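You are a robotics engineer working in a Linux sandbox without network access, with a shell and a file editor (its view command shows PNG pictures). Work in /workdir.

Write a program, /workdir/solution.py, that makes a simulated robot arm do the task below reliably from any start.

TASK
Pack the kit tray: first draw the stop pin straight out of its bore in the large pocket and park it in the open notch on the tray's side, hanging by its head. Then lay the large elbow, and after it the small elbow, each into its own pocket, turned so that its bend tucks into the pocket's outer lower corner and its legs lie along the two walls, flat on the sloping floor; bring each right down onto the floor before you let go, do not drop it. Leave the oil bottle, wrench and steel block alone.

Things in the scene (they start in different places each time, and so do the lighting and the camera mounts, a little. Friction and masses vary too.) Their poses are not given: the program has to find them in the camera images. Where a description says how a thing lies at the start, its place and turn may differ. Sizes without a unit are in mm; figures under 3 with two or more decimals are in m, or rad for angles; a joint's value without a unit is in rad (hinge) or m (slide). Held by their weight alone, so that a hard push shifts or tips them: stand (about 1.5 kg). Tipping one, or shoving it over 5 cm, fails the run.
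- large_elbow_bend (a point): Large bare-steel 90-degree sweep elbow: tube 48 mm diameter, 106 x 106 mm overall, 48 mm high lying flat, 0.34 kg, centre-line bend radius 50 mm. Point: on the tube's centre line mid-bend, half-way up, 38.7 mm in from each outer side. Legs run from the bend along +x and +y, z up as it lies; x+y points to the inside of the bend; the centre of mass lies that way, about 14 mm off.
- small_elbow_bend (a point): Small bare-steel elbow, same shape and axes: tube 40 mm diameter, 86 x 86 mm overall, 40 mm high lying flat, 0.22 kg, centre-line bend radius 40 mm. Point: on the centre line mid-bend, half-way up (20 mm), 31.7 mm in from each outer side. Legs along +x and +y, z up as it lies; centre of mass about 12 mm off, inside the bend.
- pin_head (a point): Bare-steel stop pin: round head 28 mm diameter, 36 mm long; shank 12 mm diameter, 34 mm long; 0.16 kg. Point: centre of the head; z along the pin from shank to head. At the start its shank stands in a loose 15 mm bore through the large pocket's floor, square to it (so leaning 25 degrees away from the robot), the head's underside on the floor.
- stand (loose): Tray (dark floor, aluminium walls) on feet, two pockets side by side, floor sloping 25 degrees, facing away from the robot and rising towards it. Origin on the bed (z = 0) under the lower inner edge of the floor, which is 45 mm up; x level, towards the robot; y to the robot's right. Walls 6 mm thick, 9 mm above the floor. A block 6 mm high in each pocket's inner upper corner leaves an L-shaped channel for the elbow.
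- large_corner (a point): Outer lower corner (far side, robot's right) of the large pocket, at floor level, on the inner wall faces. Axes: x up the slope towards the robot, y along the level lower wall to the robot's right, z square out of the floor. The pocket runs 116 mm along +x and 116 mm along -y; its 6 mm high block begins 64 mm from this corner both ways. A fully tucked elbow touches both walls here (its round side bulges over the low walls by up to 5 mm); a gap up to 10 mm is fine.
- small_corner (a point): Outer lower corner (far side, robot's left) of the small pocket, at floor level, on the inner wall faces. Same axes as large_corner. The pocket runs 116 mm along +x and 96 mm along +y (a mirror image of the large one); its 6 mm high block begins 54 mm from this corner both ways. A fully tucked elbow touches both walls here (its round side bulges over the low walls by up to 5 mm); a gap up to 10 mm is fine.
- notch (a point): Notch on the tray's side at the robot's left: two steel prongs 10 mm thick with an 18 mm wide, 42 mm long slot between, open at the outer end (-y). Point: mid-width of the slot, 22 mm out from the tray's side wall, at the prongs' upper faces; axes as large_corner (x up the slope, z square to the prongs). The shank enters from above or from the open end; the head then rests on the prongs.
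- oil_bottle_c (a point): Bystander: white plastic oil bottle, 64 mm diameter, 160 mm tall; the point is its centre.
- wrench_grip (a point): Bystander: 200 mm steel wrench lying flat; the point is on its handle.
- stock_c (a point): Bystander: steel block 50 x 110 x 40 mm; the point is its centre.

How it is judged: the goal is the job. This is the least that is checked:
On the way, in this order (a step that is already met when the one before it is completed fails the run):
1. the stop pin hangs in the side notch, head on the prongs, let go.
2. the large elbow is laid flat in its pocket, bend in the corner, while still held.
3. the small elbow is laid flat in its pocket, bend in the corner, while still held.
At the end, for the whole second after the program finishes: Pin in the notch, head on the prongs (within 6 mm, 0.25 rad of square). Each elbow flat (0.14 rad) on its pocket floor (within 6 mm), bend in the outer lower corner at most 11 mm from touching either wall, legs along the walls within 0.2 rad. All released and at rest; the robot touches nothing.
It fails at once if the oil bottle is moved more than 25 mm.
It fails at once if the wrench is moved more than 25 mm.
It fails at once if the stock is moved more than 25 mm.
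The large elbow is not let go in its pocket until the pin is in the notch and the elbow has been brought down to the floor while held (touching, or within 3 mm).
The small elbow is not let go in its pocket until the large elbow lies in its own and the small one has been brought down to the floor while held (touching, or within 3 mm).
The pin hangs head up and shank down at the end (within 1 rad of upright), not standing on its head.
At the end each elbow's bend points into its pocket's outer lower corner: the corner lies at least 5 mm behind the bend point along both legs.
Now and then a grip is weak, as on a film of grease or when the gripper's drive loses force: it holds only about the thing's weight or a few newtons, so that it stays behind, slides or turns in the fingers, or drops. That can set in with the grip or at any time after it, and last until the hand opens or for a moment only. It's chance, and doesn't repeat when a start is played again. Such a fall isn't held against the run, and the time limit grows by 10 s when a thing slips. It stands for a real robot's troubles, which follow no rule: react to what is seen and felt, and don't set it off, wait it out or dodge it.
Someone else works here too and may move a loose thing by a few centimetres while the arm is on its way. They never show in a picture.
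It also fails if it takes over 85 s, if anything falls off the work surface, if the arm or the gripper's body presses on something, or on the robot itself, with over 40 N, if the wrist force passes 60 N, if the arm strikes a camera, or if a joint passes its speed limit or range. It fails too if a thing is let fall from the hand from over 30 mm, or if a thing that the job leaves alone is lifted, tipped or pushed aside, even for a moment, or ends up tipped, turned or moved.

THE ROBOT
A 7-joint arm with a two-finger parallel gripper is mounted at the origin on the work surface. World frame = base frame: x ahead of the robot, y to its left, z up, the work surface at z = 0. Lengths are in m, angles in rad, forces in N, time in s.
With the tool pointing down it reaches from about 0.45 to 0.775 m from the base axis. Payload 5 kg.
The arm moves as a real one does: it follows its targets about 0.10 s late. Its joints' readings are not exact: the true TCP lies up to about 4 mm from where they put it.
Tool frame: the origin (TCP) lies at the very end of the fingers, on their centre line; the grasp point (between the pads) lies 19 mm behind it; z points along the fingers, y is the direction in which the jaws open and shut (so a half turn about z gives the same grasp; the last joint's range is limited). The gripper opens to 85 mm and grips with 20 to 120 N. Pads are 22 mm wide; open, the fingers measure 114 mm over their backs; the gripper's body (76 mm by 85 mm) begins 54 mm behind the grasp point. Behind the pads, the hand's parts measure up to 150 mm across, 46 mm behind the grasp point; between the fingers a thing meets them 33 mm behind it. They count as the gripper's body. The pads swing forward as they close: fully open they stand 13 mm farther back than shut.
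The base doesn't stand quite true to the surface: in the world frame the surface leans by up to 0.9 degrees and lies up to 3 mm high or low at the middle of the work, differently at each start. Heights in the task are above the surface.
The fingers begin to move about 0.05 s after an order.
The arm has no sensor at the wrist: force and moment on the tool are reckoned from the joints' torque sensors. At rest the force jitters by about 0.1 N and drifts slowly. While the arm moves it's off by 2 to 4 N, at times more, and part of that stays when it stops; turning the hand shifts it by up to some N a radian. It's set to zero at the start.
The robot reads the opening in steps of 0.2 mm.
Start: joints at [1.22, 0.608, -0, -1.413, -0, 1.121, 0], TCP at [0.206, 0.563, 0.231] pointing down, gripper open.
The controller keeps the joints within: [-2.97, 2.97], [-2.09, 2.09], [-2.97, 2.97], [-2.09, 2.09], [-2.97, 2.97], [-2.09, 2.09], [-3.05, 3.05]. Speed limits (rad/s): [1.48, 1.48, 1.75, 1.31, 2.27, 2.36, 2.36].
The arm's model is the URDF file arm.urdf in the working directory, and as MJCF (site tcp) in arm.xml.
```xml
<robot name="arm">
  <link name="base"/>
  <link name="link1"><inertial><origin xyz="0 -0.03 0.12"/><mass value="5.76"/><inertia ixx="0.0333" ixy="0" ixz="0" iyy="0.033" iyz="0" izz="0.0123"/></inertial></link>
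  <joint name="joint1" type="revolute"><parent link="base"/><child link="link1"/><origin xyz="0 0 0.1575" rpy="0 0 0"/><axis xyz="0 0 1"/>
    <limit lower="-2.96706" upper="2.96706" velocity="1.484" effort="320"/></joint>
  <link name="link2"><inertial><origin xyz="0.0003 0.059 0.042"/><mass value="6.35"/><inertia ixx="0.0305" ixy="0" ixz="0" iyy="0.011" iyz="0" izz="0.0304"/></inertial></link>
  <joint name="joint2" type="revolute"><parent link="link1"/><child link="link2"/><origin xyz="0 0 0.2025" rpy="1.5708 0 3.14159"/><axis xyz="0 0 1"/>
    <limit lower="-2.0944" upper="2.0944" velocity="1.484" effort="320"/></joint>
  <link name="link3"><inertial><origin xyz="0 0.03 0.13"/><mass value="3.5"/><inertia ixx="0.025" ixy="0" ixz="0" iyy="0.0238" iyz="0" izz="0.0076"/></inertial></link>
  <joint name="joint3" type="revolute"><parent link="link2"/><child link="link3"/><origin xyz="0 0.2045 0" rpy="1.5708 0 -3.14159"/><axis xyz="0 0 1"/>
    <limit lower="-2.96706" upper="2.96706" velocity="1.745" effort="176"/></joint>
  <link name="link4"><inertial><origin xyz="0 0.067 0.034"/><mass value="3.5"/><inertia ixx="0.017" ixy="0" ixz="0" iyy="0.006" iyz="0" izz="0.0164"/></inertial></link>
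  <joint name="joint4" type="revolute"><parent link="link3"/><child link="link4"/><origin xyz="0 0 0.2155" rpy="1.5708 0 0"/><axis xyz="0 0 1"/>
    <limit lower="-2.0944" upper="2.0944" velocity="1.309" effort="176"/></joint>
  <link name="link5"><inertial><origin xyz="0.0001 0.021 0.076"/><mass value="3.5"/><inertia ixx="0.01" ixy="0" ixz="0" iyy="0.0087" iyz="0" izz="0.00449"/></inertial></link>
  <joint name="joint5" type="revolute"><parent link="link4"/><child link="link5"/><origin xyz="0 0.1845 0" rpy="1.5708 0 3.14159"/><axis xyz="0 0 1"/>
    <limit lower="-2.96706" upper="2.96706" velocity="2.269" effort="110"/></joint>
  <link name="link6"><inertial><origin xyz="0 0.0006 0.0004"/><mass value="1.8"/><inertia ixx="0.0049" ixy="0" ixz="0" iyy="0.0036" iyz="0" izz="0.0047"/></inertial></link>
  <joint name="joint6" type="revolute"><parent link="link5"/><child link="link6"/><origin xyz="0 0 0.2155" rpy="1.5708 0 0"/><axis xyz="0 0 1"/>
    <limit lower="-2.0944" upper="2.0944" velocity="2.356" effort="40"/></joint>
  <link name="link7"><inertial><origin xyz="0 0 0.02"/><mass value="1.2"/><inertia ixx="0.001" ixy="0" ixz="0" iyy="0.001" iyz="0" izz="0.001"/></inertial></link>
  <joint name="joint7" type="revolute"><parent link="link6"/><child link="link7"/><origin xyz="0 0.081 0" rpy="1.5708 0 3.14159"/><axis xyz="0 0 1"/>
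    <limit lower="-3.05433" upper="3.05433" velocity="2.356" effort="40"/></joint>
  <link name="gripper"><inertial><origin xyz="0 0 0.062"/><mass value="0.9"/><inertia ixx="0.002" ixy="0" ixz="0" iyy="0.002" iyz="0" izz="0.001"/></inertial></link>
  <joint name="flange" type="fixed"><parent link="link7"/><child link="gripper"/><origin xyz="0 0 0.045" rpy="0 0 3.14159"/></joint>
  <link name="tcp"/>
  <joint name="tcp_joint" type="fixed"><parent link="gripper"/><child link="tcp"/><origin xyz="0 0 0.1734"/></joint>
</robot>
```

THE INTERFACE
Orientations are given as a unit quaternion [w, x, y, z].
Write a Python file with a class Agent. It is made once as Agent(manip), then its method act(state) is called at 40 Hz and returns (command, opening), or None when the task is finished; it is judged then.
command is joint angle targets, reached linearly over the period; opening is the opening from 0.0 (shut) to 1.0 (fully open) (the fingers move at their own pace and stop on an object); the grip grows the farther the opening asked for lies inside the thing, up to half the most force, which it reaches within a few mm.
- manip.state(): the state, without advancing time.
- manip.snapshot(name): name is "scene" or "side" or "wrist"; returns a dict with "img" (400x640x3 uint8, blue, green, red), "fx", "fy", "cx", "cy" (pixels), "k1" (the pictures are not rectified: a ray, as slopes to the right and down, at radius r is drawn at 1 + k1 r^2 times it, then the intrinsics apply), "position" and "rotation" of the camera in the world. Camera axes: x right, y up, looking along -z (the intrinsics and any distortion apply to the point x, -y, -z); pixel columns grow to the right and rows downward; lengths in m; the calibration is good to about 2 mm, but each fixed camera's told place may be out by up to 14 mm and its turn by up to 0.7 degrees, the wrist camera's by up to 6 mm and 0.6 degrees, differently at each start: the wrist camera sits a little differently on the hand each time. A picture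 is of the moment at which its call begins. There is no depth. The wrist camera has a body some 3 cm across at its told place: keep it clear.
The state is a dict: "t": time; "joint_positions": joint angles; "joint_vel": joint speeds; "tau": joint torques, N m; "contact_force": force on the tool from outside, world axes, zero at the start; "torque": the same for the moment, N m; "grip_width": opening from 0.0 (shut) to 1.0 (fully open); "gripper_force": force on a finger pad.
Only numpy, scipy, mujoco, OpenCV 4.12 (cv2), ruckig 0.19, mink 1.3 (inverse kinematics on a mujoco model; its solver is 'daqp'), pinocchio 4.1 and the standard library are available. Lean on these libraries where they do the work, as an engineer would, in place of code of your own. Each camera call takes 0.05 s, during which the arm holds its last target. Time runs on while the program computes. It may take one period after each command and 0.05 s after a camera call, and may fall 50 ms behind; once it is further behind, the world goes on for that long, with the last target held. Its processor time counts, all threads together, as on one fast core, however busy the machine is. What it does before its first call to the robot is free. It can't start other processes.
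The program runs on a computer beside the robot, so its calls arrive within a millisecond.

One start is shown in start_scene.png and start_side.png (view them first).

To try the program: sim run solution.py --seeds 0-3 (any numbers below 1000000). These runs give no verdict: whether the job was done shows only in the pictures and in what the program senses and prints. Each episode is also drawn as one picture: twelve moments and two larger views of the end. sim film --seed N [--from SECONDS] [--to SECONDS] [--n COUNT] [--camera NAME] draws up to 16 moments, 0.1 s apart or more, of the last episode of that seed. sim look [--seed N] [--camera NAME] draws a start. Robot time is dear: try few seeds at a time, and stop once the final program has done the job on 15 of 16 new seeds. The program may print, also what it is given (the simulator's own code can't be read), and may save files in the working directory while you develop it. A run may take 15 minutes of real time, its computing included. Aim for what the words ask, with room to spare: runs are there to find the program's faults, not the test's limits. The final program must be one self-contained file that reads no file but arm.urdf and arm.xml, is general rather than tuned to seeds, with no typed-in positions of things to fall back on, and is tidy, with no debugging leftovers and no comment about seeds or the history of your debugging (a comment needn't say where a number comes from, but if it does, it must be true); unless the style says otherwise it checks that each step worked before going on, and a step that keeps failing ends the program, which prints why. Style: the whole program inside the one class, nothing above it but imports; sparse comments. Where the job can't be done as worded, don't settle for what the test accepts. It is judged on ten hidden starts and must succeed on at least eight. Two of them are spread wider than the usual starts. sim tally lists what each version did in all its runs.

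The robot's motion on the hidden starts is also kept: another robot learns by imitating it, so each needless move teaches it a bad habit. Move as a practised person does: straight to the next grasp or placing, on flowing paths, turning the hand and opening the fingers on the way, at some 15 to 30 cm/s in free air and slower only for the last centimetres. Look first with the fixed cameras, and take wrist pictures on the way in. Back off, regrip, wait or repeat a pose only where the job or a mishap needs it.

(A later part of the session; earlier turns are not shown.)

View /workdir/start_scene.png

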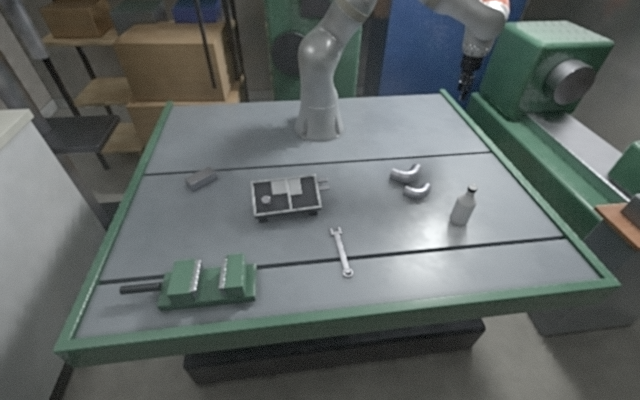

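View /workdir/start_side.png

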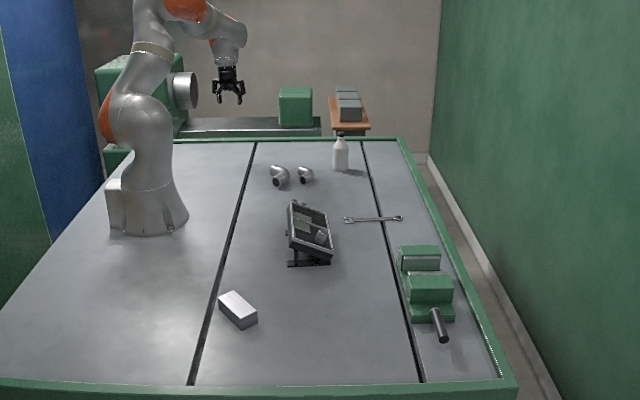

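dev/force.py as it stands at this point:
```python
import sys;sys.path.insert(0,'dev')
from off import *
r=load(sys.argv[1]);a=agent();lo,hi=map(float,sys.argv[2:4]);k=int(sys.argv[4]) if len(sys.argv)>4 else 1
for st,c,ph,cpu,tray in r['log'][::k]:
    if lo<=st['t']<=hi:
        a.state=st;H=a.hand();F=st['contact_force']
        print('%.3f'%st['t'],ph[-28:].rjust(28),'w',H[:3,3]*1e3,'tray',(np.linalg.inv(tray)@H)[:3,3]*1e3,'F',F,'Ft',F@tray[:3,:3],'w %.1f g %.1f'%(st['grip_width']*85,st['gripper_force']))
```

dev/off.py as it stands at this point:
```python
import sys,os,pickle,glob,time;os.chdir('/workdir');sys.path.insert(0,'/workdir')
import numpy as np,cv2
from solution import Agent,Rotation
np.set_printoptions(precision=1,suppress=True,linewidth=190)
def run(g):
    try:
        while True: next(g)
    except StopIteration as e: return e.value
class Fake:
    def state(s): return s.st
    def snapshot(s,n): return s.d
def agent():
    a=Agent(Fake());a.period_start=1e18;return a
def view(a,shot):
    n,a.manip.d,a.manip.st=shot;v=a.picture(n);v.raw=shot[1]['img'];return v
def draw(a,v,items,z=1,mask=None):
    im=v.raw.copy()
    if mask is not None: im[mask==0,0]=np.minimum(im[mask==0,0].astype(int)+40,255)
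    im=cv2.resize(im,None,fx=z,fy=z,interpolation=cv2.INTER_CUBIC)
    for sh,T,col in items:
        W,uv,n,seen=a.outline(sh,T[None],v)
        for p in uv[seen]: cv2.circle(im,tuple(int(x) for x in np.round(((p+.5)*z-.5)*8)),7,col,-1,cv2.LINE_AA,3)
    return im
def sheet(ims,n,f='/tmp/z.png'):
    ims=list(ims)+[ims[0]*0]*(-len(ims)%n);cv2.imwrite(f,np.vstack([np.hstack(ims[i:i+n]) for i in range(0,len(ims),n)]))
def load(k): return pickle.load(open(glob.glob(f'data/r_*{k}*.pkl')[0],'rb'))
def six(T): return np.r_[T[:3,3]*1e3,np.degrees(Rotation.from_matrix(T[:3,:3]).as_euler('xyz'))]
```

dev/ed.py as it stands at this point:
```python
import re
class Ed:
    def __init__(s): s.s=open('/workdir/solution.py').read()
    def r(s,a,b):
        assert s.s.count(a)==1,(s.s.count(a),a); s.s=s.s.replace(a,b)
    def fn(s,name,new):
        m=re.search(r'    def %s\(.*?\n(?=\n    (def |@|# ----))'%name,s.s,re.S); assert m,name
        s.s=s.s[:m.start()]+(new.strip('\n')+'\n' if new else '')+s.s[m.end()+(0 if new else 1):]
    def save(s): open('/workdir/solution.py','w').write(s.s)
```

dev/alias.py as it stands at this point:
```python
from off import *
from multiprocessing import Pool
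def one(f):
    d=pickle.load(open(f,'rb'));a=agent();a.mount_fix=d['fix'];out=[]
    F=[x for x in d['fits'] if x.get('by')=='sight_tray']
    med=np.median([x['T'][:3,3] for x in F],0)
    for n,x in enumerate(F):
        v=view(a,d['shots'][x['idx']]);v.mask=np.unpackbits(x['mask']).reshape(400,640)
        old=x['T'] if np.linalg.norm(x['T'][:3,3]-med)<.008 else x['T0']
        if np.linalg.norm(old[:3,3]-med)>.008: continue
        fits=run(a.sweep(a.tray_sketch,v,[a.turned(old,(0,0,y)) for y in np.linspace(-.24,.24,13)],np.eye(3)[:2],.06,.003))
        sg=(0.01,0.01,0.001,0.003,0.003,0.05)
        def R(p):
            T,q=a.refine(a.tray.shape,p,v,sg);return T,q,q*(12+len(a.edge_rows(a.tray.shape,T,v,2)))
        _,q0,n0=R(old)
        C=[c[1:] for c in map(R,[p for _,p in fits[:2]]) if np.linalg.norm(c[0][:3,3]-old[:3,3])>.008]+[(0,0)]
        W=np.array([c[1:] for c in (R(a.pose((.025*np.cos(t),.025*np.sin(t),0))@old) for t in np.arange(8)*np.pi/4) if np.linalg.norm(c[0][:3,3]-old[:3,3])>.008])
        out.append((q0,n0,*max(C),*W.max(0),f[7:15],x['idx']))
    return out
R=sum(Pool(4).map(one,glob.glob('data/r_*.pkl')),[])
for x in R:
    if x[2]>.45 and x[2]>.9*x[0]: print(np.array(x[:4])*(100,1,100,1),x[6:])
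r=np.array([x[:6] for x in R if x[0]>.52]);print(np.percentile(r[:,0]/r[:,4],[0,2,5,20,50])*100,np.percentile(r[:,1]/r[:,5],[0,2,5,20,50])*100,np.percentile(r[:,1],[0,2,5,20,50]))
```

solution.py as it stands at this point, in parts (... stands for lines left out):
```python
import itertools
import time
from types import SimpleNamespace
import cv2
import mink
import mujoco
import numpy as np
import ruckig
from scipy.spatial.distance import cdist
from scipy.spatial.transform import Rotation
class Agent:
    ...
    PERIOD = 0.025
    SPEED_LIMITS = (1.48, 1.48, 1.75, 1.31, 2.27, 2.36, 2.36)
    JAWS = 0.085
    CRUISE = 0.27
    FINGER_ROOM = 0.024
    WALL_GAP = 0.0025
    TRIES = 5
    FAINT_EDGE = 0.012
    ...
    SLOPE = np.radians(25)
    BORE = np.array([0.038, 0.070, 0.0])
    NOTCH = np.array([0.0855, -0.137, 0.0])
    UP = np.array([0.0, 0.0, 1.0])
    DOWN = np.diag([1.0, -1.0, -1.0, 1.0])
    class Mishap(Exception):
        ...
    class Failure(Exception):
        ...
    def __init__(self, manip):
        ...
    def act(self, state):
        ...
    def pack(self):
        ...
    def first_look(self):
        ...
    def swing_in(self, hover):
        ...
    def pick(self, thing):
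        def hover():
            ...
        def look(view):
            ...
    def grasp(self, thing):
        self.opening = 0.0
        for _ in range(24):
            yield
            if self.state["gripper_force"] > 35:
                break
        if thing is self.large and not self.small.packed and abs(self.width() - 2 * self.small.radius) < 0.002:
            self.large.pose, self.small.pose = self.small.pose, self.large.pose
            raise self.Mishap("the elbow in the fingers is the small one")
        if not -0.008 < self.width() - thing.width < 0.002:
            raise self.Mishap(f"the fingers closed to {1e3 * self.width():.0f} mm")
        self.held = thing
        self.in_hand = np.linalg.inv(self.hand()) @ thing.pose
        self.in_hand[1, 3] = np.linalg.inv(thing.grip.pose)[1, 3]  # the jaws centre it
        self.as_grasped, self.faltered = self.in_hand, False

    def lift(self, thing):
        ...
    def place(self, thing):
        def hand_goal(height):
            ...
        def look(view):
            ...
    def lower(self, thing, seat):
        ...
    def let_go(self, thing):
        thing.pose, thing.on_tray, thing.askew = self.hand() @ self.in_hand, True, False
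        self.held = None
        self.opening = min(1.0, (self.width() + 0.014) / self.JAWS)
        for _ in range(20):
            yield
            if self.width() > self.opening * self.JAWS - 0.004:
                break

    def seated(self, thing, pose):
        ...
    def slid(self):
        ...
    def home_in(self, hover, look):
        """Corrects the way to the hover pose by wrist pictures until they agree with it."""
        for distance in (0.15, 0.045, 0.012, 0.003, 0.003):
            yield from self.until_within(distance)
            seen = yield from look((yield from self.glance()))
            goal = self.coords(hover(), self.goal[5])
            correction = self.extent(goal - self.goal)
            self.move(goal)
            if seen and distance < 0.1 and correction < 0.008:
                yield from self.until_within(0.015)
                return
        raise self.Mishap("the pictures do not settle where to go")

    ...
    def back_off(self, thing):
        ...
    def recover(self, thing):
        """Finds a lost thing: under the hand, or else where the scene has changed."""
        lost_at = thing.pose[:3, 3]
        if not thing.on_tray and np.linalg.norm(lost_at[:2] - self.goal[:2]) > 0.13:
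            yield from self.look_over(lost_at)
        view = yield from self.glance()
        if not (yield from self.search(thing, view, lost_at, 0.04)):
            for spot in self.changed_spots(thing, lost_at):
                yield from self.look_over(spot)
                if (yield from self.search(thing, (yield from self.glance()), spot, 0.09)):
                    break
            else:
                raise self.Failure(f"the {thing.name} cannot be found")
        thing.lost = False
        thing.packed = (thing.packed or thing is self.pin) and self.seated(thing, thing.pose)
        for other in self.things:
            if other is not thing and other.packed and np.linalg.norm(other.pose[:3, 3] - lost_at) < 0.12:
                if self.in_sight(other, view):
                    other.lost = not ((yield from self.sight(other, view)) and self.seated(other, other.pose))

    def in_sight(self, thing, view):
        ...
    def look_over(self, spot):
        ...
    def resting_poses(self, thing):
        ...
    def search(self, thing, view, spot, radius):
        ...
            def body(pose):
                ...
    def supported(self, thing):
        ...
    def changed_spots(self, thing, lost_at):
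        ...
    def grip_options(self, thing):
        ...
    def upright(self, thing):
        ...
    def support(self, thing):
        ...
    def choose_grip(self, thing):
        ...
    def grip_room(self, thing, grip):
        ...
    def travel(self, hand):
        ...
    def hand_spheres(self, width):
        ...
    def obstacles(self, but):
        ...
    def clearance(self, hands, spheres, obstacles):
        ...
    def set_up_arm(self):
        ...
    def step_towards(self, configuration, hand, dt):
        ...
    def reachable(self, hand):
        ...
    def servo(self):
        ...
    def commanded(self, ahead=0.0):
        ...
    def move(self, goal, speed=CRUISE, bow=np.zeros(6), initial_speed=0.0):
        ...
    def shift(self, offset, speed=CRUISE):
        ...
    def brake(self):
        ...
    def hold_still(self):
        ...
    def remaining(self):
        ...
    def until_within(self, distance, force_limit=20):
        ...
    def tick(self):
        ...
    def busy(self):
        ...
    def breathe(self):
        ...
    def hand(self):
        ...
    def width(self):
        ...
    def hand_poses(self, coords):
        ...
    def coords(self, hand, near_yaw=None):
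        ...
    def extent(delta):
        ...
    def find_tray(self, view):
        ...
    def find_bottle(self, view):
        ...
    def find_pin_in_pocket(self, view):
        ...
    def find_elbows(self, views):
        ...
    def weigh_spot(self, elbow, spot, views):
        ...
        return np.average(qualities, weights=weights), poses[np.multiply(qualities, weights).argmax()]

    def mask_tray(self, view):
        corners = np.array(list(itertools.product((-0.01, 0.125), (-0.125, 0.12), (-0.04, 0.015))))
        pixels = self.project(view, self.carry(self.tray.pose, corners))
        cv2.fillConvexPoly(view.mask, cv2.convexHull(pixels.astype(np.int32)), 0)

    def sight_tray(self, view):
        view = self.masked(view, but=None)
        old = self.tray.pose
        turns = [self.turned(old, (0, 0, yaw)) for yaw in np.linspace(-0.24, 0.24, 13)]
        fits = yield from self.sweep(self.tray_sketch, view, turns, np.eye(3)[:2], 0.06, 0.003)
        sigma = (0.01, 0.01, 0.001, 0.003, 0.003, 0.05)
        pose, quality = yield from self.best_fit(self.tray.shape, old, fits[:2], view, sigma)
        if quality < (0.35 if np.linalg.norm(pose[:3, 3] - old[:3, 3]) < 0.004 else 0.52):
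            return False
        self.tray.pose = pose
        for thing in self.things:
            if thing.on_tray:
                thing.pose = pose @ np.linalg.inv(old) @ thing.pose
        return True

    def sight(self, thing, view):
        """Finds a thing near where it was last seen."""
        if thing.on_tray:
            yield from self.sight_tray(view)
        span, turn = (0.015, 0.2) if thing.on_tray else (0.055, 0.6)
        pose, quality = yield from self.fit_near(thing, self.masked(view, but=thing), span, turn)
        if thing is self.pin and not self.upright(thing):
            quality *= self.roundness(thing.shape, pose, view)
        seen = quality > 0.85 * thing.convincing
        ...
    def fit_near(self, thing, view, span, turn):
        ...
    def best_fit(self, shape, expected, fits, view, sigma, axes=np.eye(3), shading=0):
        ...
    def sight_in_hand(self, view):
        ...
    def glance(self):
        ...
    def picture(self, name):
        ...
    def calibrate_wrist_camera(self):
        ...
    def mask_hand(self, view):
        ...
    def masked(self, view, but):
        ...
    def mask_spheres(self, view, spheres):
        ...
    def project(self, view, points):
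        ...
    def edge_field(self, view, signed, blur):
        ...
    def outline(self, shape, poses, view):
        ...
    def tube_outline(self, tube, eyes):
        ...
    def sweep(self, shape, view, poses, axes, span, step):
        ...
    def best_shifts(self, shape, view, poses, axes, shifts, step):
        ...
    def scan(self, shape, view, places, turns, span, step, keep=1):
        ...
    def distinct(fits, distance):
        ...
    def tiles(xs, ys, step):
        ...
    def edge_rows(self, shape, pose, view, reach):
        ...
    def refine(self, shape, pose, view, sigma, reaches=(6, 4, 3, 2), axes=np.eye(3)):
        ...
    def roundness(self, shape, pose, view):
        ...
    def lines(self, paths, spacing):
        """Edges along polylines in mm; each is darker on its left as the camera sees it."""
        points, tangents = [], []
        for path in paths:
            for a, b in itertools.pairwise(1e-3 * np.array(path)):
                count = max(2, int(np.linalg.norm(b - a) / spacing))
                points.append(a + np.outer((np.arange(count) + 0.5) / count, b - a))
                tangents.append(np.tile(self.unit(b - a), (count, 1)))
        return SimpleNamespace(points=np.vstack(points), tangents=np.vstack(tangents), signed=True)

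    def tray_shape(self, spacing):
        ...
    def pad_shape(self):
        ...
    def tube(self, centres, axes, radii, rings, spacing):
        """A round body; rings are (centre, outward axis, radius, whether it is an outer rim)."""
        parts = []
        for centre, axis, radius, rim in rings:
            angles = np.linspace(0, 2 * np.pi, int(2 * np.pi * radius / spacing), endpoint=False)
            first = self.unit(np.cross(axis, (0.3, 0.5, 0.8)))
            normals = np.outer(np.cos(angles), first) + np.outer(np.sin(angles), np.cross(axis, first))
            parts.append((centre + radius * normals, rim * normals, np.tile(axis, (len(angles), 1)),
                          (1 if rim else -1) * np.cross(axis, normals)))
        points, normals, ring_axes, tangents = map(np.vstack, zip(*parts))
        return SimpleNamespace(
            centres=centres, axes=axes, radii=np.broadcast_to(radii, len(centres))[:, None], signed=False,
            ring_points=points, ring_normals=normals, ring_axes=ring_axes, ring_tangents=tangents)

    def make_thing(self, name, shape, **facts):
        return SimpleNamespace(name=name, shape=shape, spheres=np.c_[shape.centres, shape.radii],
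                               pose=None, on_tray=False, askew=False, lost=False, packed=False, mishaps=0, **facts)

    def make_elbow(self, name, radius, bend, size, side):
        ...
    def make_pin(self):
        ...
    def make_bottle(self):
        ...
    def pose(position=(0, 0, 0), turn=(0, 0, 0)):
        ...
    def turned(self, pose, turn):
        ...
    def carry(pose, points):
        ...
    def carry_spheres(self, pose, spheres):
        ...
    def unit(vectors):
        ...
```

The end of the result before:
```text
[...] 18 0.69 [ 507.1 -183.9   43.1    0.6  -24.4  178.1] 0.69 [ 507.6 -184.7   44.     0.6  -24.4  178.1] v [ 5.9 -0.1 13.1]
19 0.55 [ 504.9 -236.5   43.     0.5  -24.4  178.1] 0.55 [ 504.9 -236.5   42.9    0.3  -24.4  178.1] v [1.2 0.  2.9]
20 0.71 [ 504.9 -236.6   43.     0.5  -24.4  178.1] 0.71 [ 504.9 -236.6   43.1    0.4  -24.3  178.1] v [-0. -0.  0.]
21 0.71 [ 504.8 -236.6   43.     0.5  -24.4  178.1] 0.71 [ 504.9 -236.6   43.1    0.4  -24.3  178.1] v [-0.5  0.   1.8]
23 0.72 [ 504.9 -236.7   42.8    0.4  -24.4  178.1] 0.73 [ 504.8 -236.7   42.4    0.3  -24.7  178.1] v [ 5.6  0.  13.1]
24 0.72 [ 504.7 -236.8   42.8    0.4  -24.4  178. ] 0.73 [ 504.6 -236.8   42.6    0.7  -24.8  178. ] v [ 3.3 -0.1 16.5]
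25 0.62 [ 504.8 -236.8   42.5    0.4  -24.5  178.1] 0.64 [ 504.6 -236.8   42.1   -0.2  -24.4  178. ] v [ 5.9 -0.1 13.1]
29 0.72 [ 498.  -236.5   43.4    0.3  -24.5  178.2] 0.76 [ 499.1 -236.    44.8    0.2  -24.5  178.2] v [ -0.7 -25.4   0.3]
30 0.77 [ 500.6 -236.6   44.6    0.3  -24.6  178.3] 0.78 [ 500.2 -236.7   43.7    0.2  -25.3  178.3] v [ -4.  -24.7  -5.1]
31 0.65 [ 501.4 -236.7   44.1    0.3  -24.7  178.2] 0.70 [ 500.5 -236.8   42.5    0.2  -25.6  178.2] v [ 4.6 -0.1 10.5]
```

```bash
cd /workdir/dev && export OPENBLAS_NUM_THREADS=1; python force.py 13700357 4.6 10.6 3; python - <<'E'
from off import *
d=load('13700357');sheet([cv2.resize(d['shots'][i][1]['img'],None,fx=1.4,fy=1.4,interpolation=cv2.INTER_CUBIC) for i in (8,11,12,13,14,1)],2)
E
```

View /tmp/z.png

```text
4.650       pick/until_within/tick w [ 582.9 -252.6  103.2] tray [23.4 75.9 53.3] F [-0.5  1.2  1.6] Ft [ 1.2 -1.2  1.2] w 52.1 g 0.0
4.725       pick/until_within/tick w [ 579.5 -251.1   95.5] tray [23.3 74.6 44.8] F [-0.1  1.2  1.8] Ft [ 0.9 -1.2  1.6] w 52.1 g 0.0
4.800       pick/until_within/tick w [ 575.6 -250.4   86.9] tray [23.2 74.1 35.4] F [-1.   1.3  2.1] Ft [ 1.9 -1.3  1.4] w 52.1 g 0.0
4.875       pick/until_within/tick w [ 571.6 -250.1   78.5] tray [23.3 74.  26.1] F [-0.7  1.   1.8] Ft [ 1.5 -1.   1.3] w 52.1 g 0.0
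4.950                   pick/grasp w [ 568.3 -249.8   71.5] tray [23.4 73.9 18.4] F [-0.6  0.7  0.7] Ft [ 0.9 -0.7  0.4] w 52.1 g 0.0
5.025                   pick/grasp w [ 566.4 -249.7   67.6] tray [23.4 73.9 14. ] F [-0.7  1.4  1.3] Ft [ 1.3 -1.3  0.9] w 46.2 g 0.0
5.100                   pick/grasp w [ 565.8 -249.7   66.2] tray [23.4 73.9 12.5] F [-0.7  0.6  1.5] Ft [ 1.3 -0.6  1. ] w 35.0 g 0.0
5.175  pick/lift/until_within/tick w [ 565.7 -249.5   66.1] tray [23.4 73.7 12.3] F [-0.2  3.3  8.7] Ft [ 4.  -3.2  7.7] w 26.6 g 58.6
5.250  pick/lift/until_within/tick w [ 565.7 -249.5   66.1] tray [23.4 73.7 12.4] F [-0.4  3.4  8.3] Ft [ 4.  -3.4  7.3] w 26.6 g 58.6
5.325  pick/lift/until_within/tick w [ 565.8 -249.4   66.4] tray [23.4 73.7 12.6] F [-2.4  2.9 -1.3] Ft [ 1.8 -2.8 -2.2] w 26.6 g 59.0
5.400  pick/lift/until_within/tick w [ 566.8 -249.5   68.5] tray [23.5 73.7 15. ] F [-3.5  3.3 -2.7] Ft [ 2.2 -3.1 -3.9] w 26.6 g 59.0
5.475  pick/lift/until_within/tick w [ 569.4 -249.7   74.1] tray [23.5 73.7 21.2] F [-3.4  3.2 -3. ] Ft [ 1.9 -3.1 -4.2] w 26.6 g 59.0
5.600 n_hand/sight_in_hand/breathe w [ 576.8 -250.2   89.6] tray [23.3 73.8 38.4] F [-3.3  3.2  1.2] Ft [ 3.6 -3.  -0.3] w 26.6 g 59.0
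5.675 ce/home_in/until_within/tick w [ 581.  -250.5   98.8] tray [23.4 73.9 48.5] F [-1.4  1.  -2.8] Ft [ 0.2 -0.9 -3.1] w 26.6 g 59.0
5.750 ce/home_in/until_within/tick w [ 586.  -250.8  109.3] tray [23.2 73.9 60.1] F [-1.6  0.9 -2.9] Ft [ 0.2 -0.8 -3.3] w 26.6 g 59.0
5.825 ce/home_in/until_within/tick w [ 590.7 -250.7  119.8] tray [23.4 73.5 71.6] F [-0.9 -0.2 -1.6] Ft [ 0.1  0.2 -1.8] w 26.6 g 59.0
5.900 ce/home_in/until_within/tick w [ 594.  -248.5  128.9] tray [24.4 71.2 81.2] F [-0.7 -1.2 -1.8] Ft [-0.1  1.2 -1.9] w 26.6 g 59.0
5.975 ce/home_in/until_within/tick w [ 594.4 -242.5  134.8] tray [26.8 65.2 86.6] F [ 0.3 -1.2 -1.4] Ft [-0.9  1.2 -1.1] w 26.6 g 59.0
6.050 ce/home_in/until_within/tick w [ 592.2 -232.   138.8] tray [31.  54.8 89. ] F [ 0.4 -2.5 -1. ] Ft [-0.9  2.5 -0.7] w 26.6 g 59.0
6.125 ce/home_in/until_within/tick w [ 588.6 -217.2  142.3] tray [36.6 40.2 90.3] F [-1.1 -2.  -1.2] Ft [ 0.4  2.1 -1.5] w 26.6 g 59.0
6.200    place/home_in/glance/tick w [ 584.1 -199.6  145.5] tray [42.9 22.9 90.9] F [-0.4  0.4 -1.3] Ft [-0.2 -0.4 -1.3] w 26.6 g 59.0
6.325 ook/sight_tray/sweep/breathe w [ 576.6 -168.7  149.2] tray [52.8 -7.5 90.4] F [-0.5 -3.7 -0.4] Ft [ 0.1  3.7 -0.5] w 26.6 g 59.0
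6.400 ce/home_in/until_within/tick w [ 571.5 -150.7  149.9] tray [ 58.5 -25.3  88.5] F [-1.   0.1 -1.2] Ft [ 0.4 -0.1 -1.5] w 26.6 g 59.0
6.475 ce/home_in/until_within/tick w [ 566.2 -131.5  149.9] tray [ 64.3 -44.1  85.8] F [-1.  -0.2  0.2] Ft [ 1.   0.3 -0.2] w 26.6 g 59.0
6.550 ce/home_in/until_within/tick w [ 560.7 -112.8  148.8] tray [ 69.8 -62.5  82. ] F [-0.8  0.3 -0.4] Ft [ 0.5 -0.3 -0.7] w 26.6 g 59.0
6.625 n_hand/sight_in_hand/breathe w [555.1 -94.1 146.7] tray [ 74.9 -80.8  77.3] F [ 0.2 -1.  -0.1] Ft [-0.3  1.   0.1] w 26.6 g 59.0
6.750 ay/best_fit/best_fit/breathe w [547.2 -65.9 142.1] tray [  81.5 -108.6   69.2] F [-0.7 -0.2 -1.1] Ft [ 0.2  0.3 -1.3] w 26.6 g 59.0
6.875 n_hand/sight_in_hand/breathe w [541.9 -46.  137.7] tray [  85.5 -128.2   62.4] F [-1.4  4.5 -1.8] Ft [ 0.8 -4.4 -2.3] w 26.6 g 59.0
6.950 ce/home_in/until_within/tick w [540.1 -40.7 136.3] tray [ 109.9 -130.2   48.7] F [-1.8  0.5 -0.6] Ft [ 1.4 -0.3 -1.3] w 26.6 g 59.0
7.025 ce/home_in/until_within/tick w [539.2 -38.5 135.6] tray [ 110.6 -132.4   47.6] F [-2.4  1.4 -1.1] Ft [ 1.9 -1.2 -2. ] w 26.6 g 59.0
7.100 ce/home_in/until_within/tick w [539.5 -37.9 135.4] tray [ 110.3 -132.9   47.5] F [-2.4  0.9 -1.3] Ft [ 1.7 -0.7 -2.3] w 26.6 g 59.0
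7.175 ce/home_in/until_within/tick w [542.  -37.9 135.5] tray [ 108.2 -133.3   48.6] F [-4.   0.3 -2.5] Ft [ 2.6  0.2 -4. ] w 26.6 g 59.0
7.250 ce/home_in/until_within/tick w [547.4 -37.8 135.8] tray [ 103.4 -133.9   51.2] F [-3.7  0.5 -0.6] Ft [ 3.2 -0.1 -2.1] w 26.6 g 59.0
7.325 ce/home_in/until_within/tick w [554.4 -37.8 136.1] tray [  97.2 -134.7   54.4] F [-2.8  0.8 -1.4] Ft [ 2.  -0.5 -2.4] w 26.6 g 59.0
7.450 n_hand/sight_in_hand/breathe w [563.6 -37.8 136.4] tray [  89.1 -135.7   58.6] F [-2.   1.3 -0.6] Ft [ 1.7 -1.1 -1.5] w 26.6 g 59.0
7.525             place/lower/tick w [565.5 -37.8 136.5] tray [  88.4 -139.1   57.7] F [-2.5  0.7 -0.5] Ft [ 2.1 -0.5 -1.6] w 26.6 g 59.0
7.600             place/lower/tick w [566.  -37.8 136.6] tray [  87.9 -139.2   57.9] F [-3.5  1.1 -1. ] Ft [ 2.8 -0.7 -2.4] w 26.6 g 59.0
7.675             place/lower/tick w [566.1 -38.2 136.3] tray [  87.7 -138.8   57.8] F [-2.8  1.4 -0.8] Ft [ 2.3 -1.1 -2. ] w 26.6 g 59.0
7.750             place/lower/tick w [565.8 -39.4 135.2] tray [  87.4 -137.6   56.7] F [-1.6  1.8 -0.1] Ft [ 1.6 -1.6 -0.8] w 26.6 g 59.0
7.825             place/lower/tick w [565.1 -40.4 133.4] tray [  87.1 -136.5   54.8] F [-1.2  2.  -0.2] Ft [ 1.2 -1.9 -0.8] w 26.6 g 59.0
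7.900             place/lower/tick w [564.1 -40.7 131.2] tray [  87.  -136.1   52.4] F [-1.8  1.3 -0.3] Ft [ 1.6 -1.1 -1.1] w 26.6 g 59.0
7.975             place/lower/tick w [563.1 -40.7 128.8] tray [  87.  -136.    49.8] F [-0.7  1.4  0.5] Ft [ 1.  -1.3  0.1] w 26.6 g 59.0
8.050             place/lower/tick w [562.  -40.6 126.5] tray [  87.  -136.    47.2] F [-1.5  0.6  0.2] Ft [ 1.5 -0.4 -0.5] w 26.6 g 59.0
8.125             place/lower/tick w [560.9 -40.4 124.1] tray [  87.  -136.    44.6] F [-1.   1.3  0.7] Ft [ 1.4 -1.2  0.2] w 26.6 g 59.0
8.200             place/lower/tick w [559.8 -40.3 121.7] tray [  87. -136.   42.] F [-0.7  1.6  1. ] Ft [ 1.2 -1.5  0.5] w 26.6 g 59.0
8.275             place/lower/tick w [558.7 -40.2 119.4] tray [  87.  -136.    39.4] F [-0.7  1.5  0.4] Ft [ 0.9 -1.5  0. ] w 26.6 g 59.0
8.350             place/lower/tick w [557.6 -40.1 117. ] tray [  87.  -136.    36.7] F [-1.2  0.6  0.9] Ft [ 1.5 -0.5  0.3] w 26.6 g 59.0
8.425             place/lower/tick w [556.4 -40.  114.6] tray [  87.  -136.    34.1] F [-0.3  0.7  0.4] Ft [ 0.5 -0.7  0.1] w 26.6 g 59.0
8.500             place/lower/tick w [555.3 -39.8 112.2] tray [  87.  -136.    31.5] F [-0.5  1.   0.2] Ft [ 0.6 -1.  -0.1] w 26.6 g 59.0
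8.575             place/lower/tick w [554.2 -39.7 109.9] tray [  87.  -136.    28.9] F [ 0.4  2.  -0.3] Ft [-0.3 -2.1 -0.2] w 26.6 g 59.0
8.650             place/lower/tick w [553.1 -39.6 107.5] tray [  87.  -136.    26.2] F [-0.3  1.5 -0.3] Ft [ 0.3 -1.4 -0.4] w 26.6 g 59.0
8.725             place/lower/tick w [552.  -39.5 105.1] tray [  87.  -136.    23.6] F [0.8 0.7 0.6] Ft [-0.4 -0.8  0.8] w 26.6 g 59.0
8.800             place/lower/tick w [550.9 -39.4 102.7] tray [  87. -136.   21.] F [-0.9  0.8  0.2] Ft [ 1.  -0.7 -0.3] w 26.6 g 59.0
8.875             place/lower/tick w [549.8 -39.2 100.3] tray [  87.  -136.    18.4] F [-0.5  0.4  0.8] Ft [ 0.8 -0.4  0.5] w 26.6 g 59.0
8.950             place/lower/tick w [548.7 -39.1  98. ] tray [  87.  -136.    15.7] F [-1.3  1.2  0.9] Ft [ 1.7 -1.1  0.2] w 26.6 g 59.0
9.025             place/lower/tick w [547.6 -39.   95.6] tray [  87.  -136.    13.1] F [-0.4  1.1  0.3] Ft [ 0.6 -1.1  0. ] w 26.6 g 59.0
9.100             place/lower/tick w [546.7 -38.9  93.6] tray [  87.  -136.    10.9] F [-1.2  1.7 -0.3] Ft [ 1.1 -1.6 -0.8] w 26.6 g 59.0
9.175             place/lower/tick w [546.1 -38.8  92.4] tray [  87.1 -136.     9.6] F [-0.5  1.3 -0. ] Ft [ 0.6 -1.2 -0.3] w 26.6 g 59.0
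9.250             place/lower/tick w [545.7 -38.8  91.6] tray [  87.  -136.     8.7] F [-0.7  1.   0.4] Ft [ 0.9 -1.   0.1] w 26.6 g 59.0
9.325             place/lower/tick w [545.4 -38.8  90.9] tray [  87. -136.    8.] F [-0.6  0.8  0.8] Ft [ 0.9 -0.7  0.4] w 26.6 g 59.0
9.400             place/lower/tick w [545.1 -38.7  90.2] tray [  87.  -136.     7.2] F [-0.4  0.8  0.8] Ft [ 0.8 -0.7  0.5] w 26.6 g 59.0
9.475             place/lower/tick w [544.8 -38.7  89.6] tray [  87.  -136.     6.5] F [-0.8  1.   0.2] Ft [ 0.9 -0.9 -0.2] w 26.6 g 59.0
9.550             place/lower/tick w [544.5 -38.6  88.9] tray [  87.  -136.     5.7] F [-0.7  1.  -0.4] Ft [ 0.5 -1.  -0.6] w 26.6 g 59.0
9.625             place/lower/tick w [544.2 -38.6  88.2] tray [  87. -136.    5.] F [-1.3  0.8 -0.4] Ft [ 1.1 -0.6 -1. ] w 26.6 g 59.0
9.700             place/lower/tick w [543.8 -38.6  87.5] tray [  87.  -136.     4.2] F [-1.2  1.   0.2] Ft [ 1.2 -0.8 -0.4] w 26.6 g 59.0
9.775             place/lower/tick w [543.5 -38.5  86.8] tray [  87.  -136.     3.5] F [-0.9  0.6  0.4] Ft [ 1.1 -0.5 -0. ] w 26.6 g 59.0
9.850             place/lower/tick w [543.2 -38.5  86.2] tray [  87.  -136.     2.7] F [-0.6  0.7  0.3] Ft [ 0.8 -0.7 -0. ] w 26.6 g 59.0
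9.925             place/lower/tick w [542.9 -38.5  85.5] tray [  87. -136.    2.] F [-0.7  1.3  0.4] Ft [ 0.9 -1.2  0.1] w 26.6 g 59.0
10.000                 place/let_go w [542.7 -38.5  84.9] tray [  87.  -136.     1.4] F [ 2.4  1.7 11.6] Ft [ 2.9 -2.  11.5] w 26.6 g 65.2
10.075                 place/let_go w [542.7 -38.2  85. ] tray [  87.  -136.3    1.4] F [ 0.3  7.9 -1.7] Ft [-0.2 -7.8 -1.8] w 32.4 g 1.4
10.150      place/until_within/tick w [542.7 -38.3  85. ] tray [  87.  -136.2    1.4] F [-0.6  2.1  1.5] Ft [ 1.4 -2.   1. ] w 40.4 g 0.0
10.225      place/until_within/tick w [542.7 -38.4  85.1] tray [  87.  -136.     1.5] F [-0.5  2.2  1.1] Ft [ 1.1 -2.2  0.7] w 40.6 g 0.0
10.300      place/until_within/tick w [543.1 -38.5  86. ] tray [  87.1 -136.     2.5] F [-1.4  2.   0.5] Ft [ 1.7 -1.9 -0.3] w 40.6 g 0.0
10.375 ght/sight_tray/sweep/breathe w [544.6 -38.6  89.4] tray [  87.1 -136.     6.2] F [-1.6  1.5 -2.3] Ft [ 0.6 -1.3 -2.8] w 40.6 g 0.0
10.500 ose_grip/choose_grip/breathe w [550.8 -39.2 102.3] tray [  85.8 -142.5   20.7] F [-2.4  0.5 -3.3] Ft [ 0.8 -0.3 -4. ] w 40.6 g 0.0
10.575 ck/home_in/until_within/tick w [556.2 -39.7 113.4] tray [  85.6 -142.5   33. ] F [-2.1  2.  -1.4] Ft [ 1.5 -1.7 -2.3] w 40.6 g 0.0
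```

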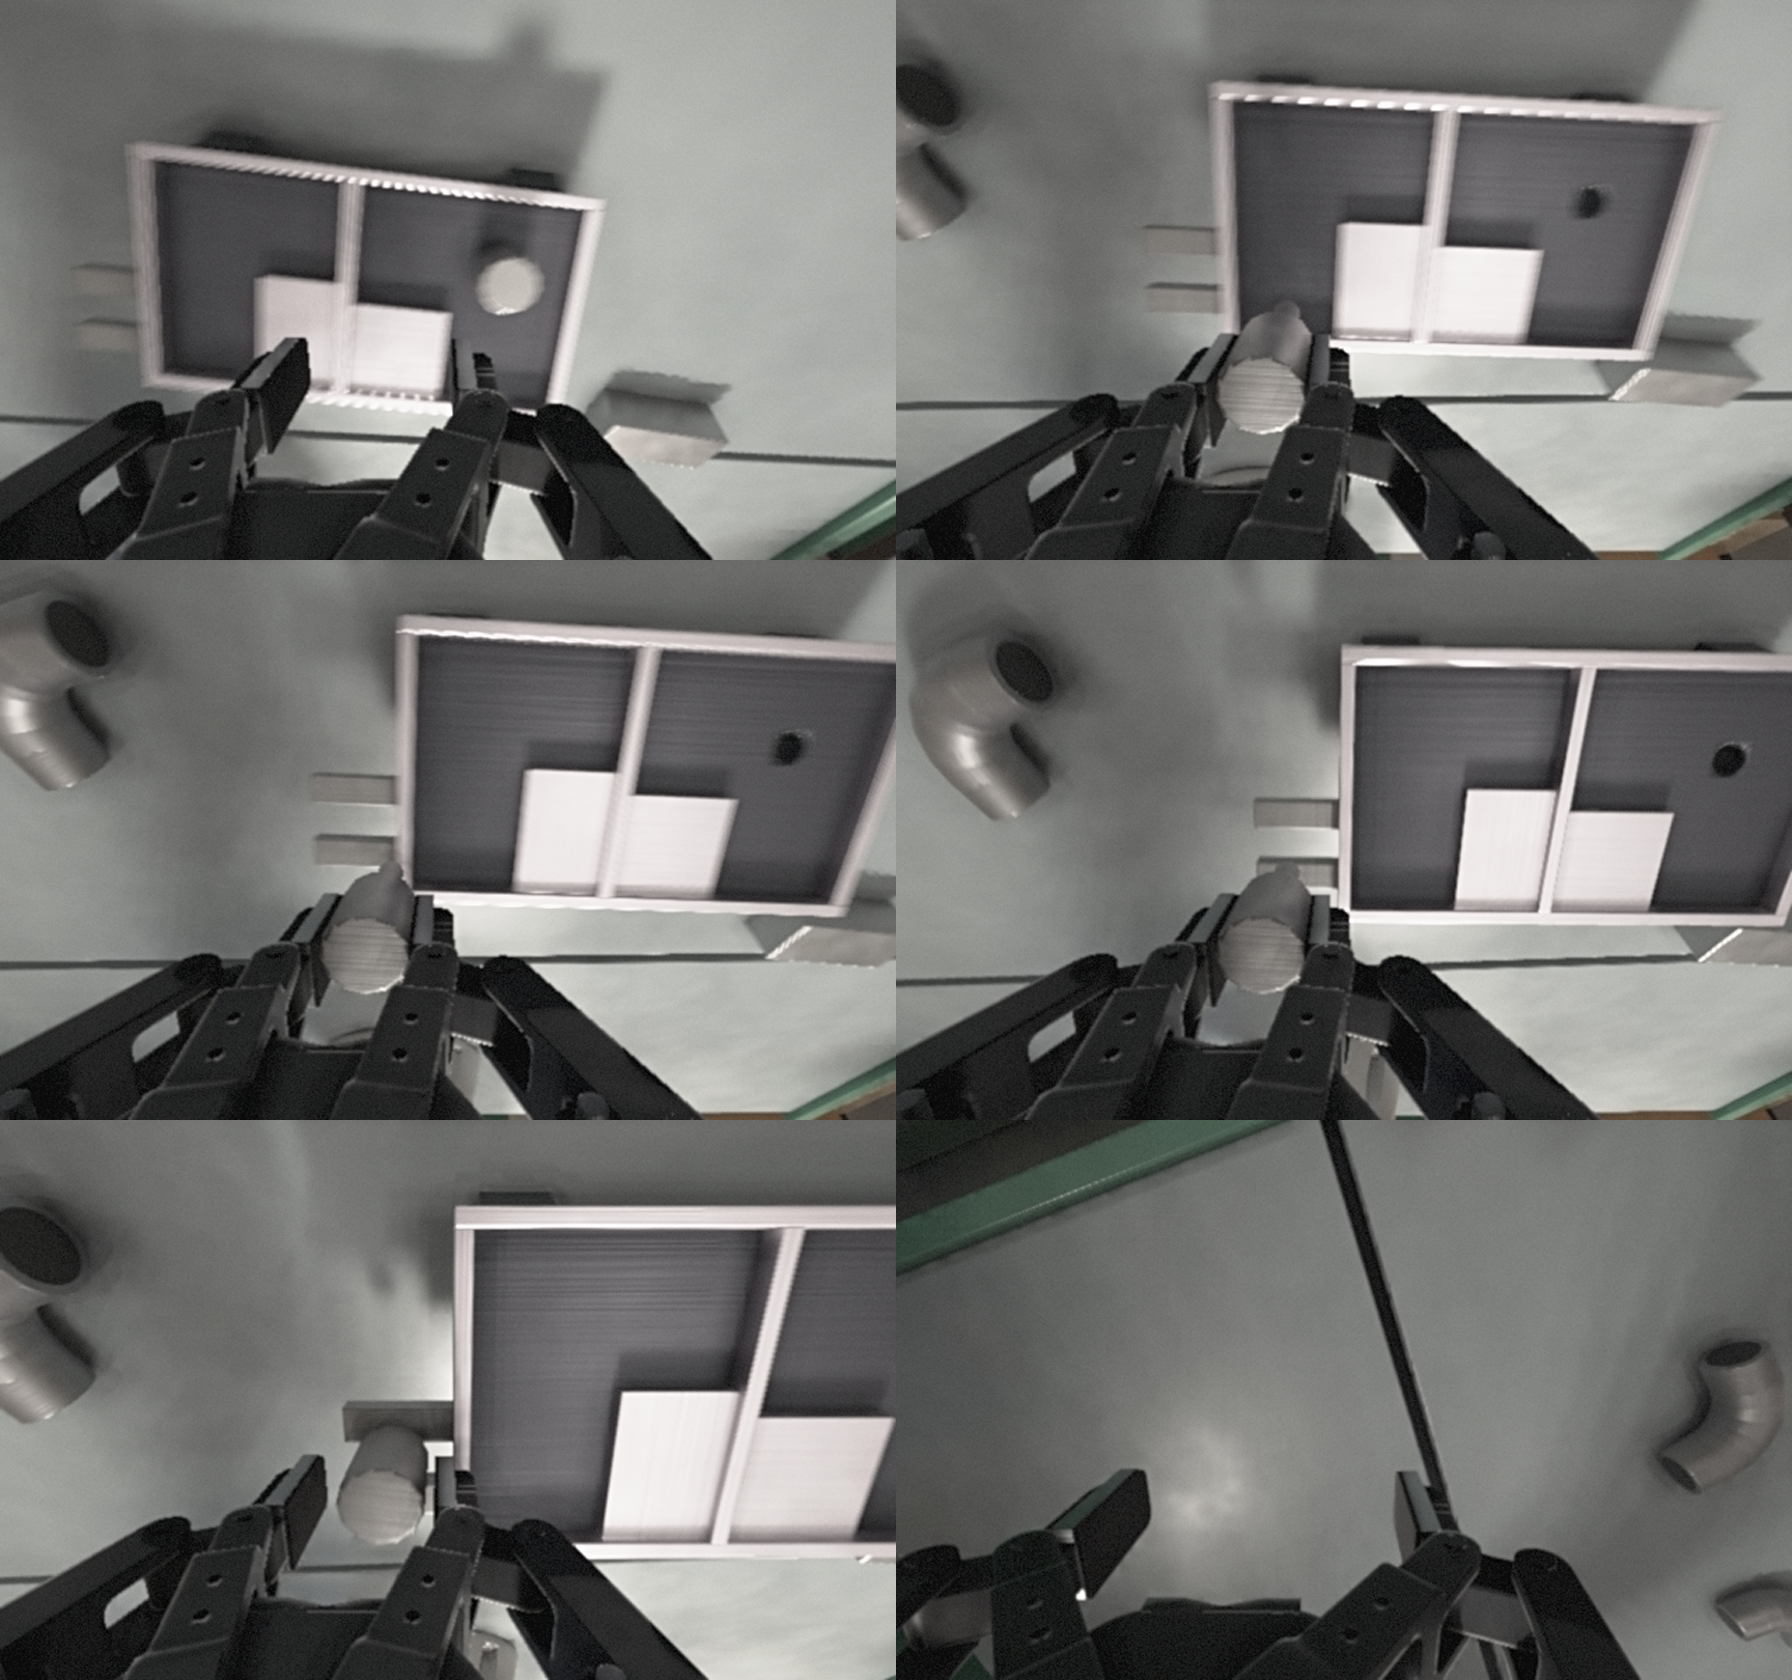

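```bash
cd /workdir/dev && export OPENBLAS_NUM_THREADS=1; cat > /tmp/e.py <<'E'
import sys;sys.path.insert(0,'/workdir/dev')
from ed import Ed
e=Ed()
e.fn('sight_tray','''
    def sight_tray(self, view):
        """Finds the tray afresh; returns the quality of the fit, or 0 if there is none."""
        view = self.masked(view, but=None)
        old = self.tray.pose
        turns = [self.turned(old, (0, 0, yaw)) for yaw in np.linspace(-0.24, 0.24, 13)]
        fits = yield from self.sweep(self.tray_sketch, view, turns, np.eye(3)[:2], 0.06, 0.003)
        # One corner of the tray looks much like another, so a new place needs a good part of it in view.
        fits = [fit for fit in fits[:2] if len(self.edge_rows(self.tray.shape, fit[1], view, 2)) > 75]
        sigma = (0.01, 0.01, 0.001, 0.003, 0.003, 0.05)
        pose, quality = yield from self.best_fit(self.tray.shape, old, fits, view, sigma)
        if quality < 0.33:
            return 0.0
        self.tray.pose = pose
        for thing in self.things:
            if thing.on_tray:
                thing.pose = pose @ np.linalg.inv(old) @ thing.pose
        return quality
''')
e.r('''            seen = yield from look((yield from self.glance()))
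''','''            sureness = yield from look((yield from self.glance()))
''')
e.r('''            if seen and distance < 0.1 and correction < 0.008:
''','''            # A picture taken at speed may be blurred, so it must fit well.
            if sureness > (0.55 if distance > 0.02 else 0) and distance < 0.1 and correction < 0.008:
''')
e.r('''        self.held = thing
''','''        self.held, thing.laid = thing, False
''')
e.r('''        thing.pose, thing.on_tray, thing.askew = self.hand() @ self.in_hand, True, False
''','''        thing.pose = self.hand() @ self.in_hand
        thing.on_tray, thing.askew, thing.laid = True, False, True
''')
e.r("thing.packed = (thing.packed or thing is self.pin) and","thing.packed = (thing.laid or thing is self.pin) and")
e.r('''        return SimpleNamespace(name=name, shape=shape, spheres=np.c_[shape.centres, shape.radii],
                               pose=None, on_tray=False, askew=False, lost=False, packed=False, mishaps=0, **facts)''','''        return SimpleNamespace(
            name=name, shape=shape, spheres=np.c_[shape.centres, shape.radii], pose=None, on_tray=False,
            askew=False, lost=False, laid=False, packed=False, mishaps=0, **facts)''')
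e.save()
E
python /tmp/e.py; cat > alias.py <<'E'
from off import *
from multiprocessing import Pool
def one(f):
    d=pickle.load(open(f,'rb'));a=agent();a.mount_fix=d['fix'];out=[];rng=np.random.default_rng(1)
    F=[x for x in d['fits'] if x.get('by')=='sight_tray']
    G=[x['T'] for x in F if x['q']>.55];med=np.median([T[:3,3] for T in G],0);true=min(G,key=lambda T:np.linalg.norm(T[:3,3]-med))
    for n,x in enumerate(F):
        v=view(a,d['shots'][x['idx']]);v.mask=np.unpackbits(x['mask']).reshape(400,640)
        for r in (.002,.02):
            t=rng.uniform(0,6.3);a.tray.pose=a.pose((r*np.cos(t),r*np.sin(t),0))@true
            q=run(a.sight_tray(v));out.append((r,q,np.linalg.norm(a.tray.pose[:3,3]-med),f[7:15],x['idx']))
    return out
R=sum(Pool(4).map(one,[f for f in glob.glob('data/r_*.pkl') if '13768997' not in f and '13510136' not in f]),[])
for r in(.002,.02):
    X=[x for x in R if x[0]==r];print(r,len(X),'rej',sum(x[1]==0 for x in X),'<.55',sum(x[1]<.55 for x in X),'wrong',[(round(x[1]*100),round(x[2]*1e3),x[3],x[4]) for x in X if x[1] and x[2]>.008])
E
python alias.py
```

```text
0.002 483 rej 20 <.55 72 wrong [(47, 20, '13905246', 18), (43, 9, '13700357', 11), (38, 53, '13600314', 21), (35, 74, '13455884', 21), (34, 21, '13760848', 22), (58, 8, '13825878', 12), (56, 9, '13507901', 20), (78, 9, '13507901', 23)]
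0.02 483 rej 39 <.55 102 wrong [(48, 11, '13700357', 10), (37, 23, '13618730', 23), (38, 53, '13600314', 21), (38, 20, '13615895', 23), (40, 17, '13624414', 27), (53, 19, '13785705', 17), (40, 20, '13785705', 23), (53, 18, '13541596', 24), (34, 77, '13455884', 21), (43, 19, '13455884', 22), (36, 15, '13760848', 22), (62, 18, '13760848', 26), (33, 63, '13760848', 33), (54, 9, '13825878', 10), (54, 9, '13825878', 11), (41, 20, '13684717', 23), (36, 17, '13448658', 21), (35, 12, '13448658', 31), (66, 24, '13448658', 42), (43, 17, '13593922', 29), (53, 20, '13622930', 24), (35, 83, '13589302', 26)]
```

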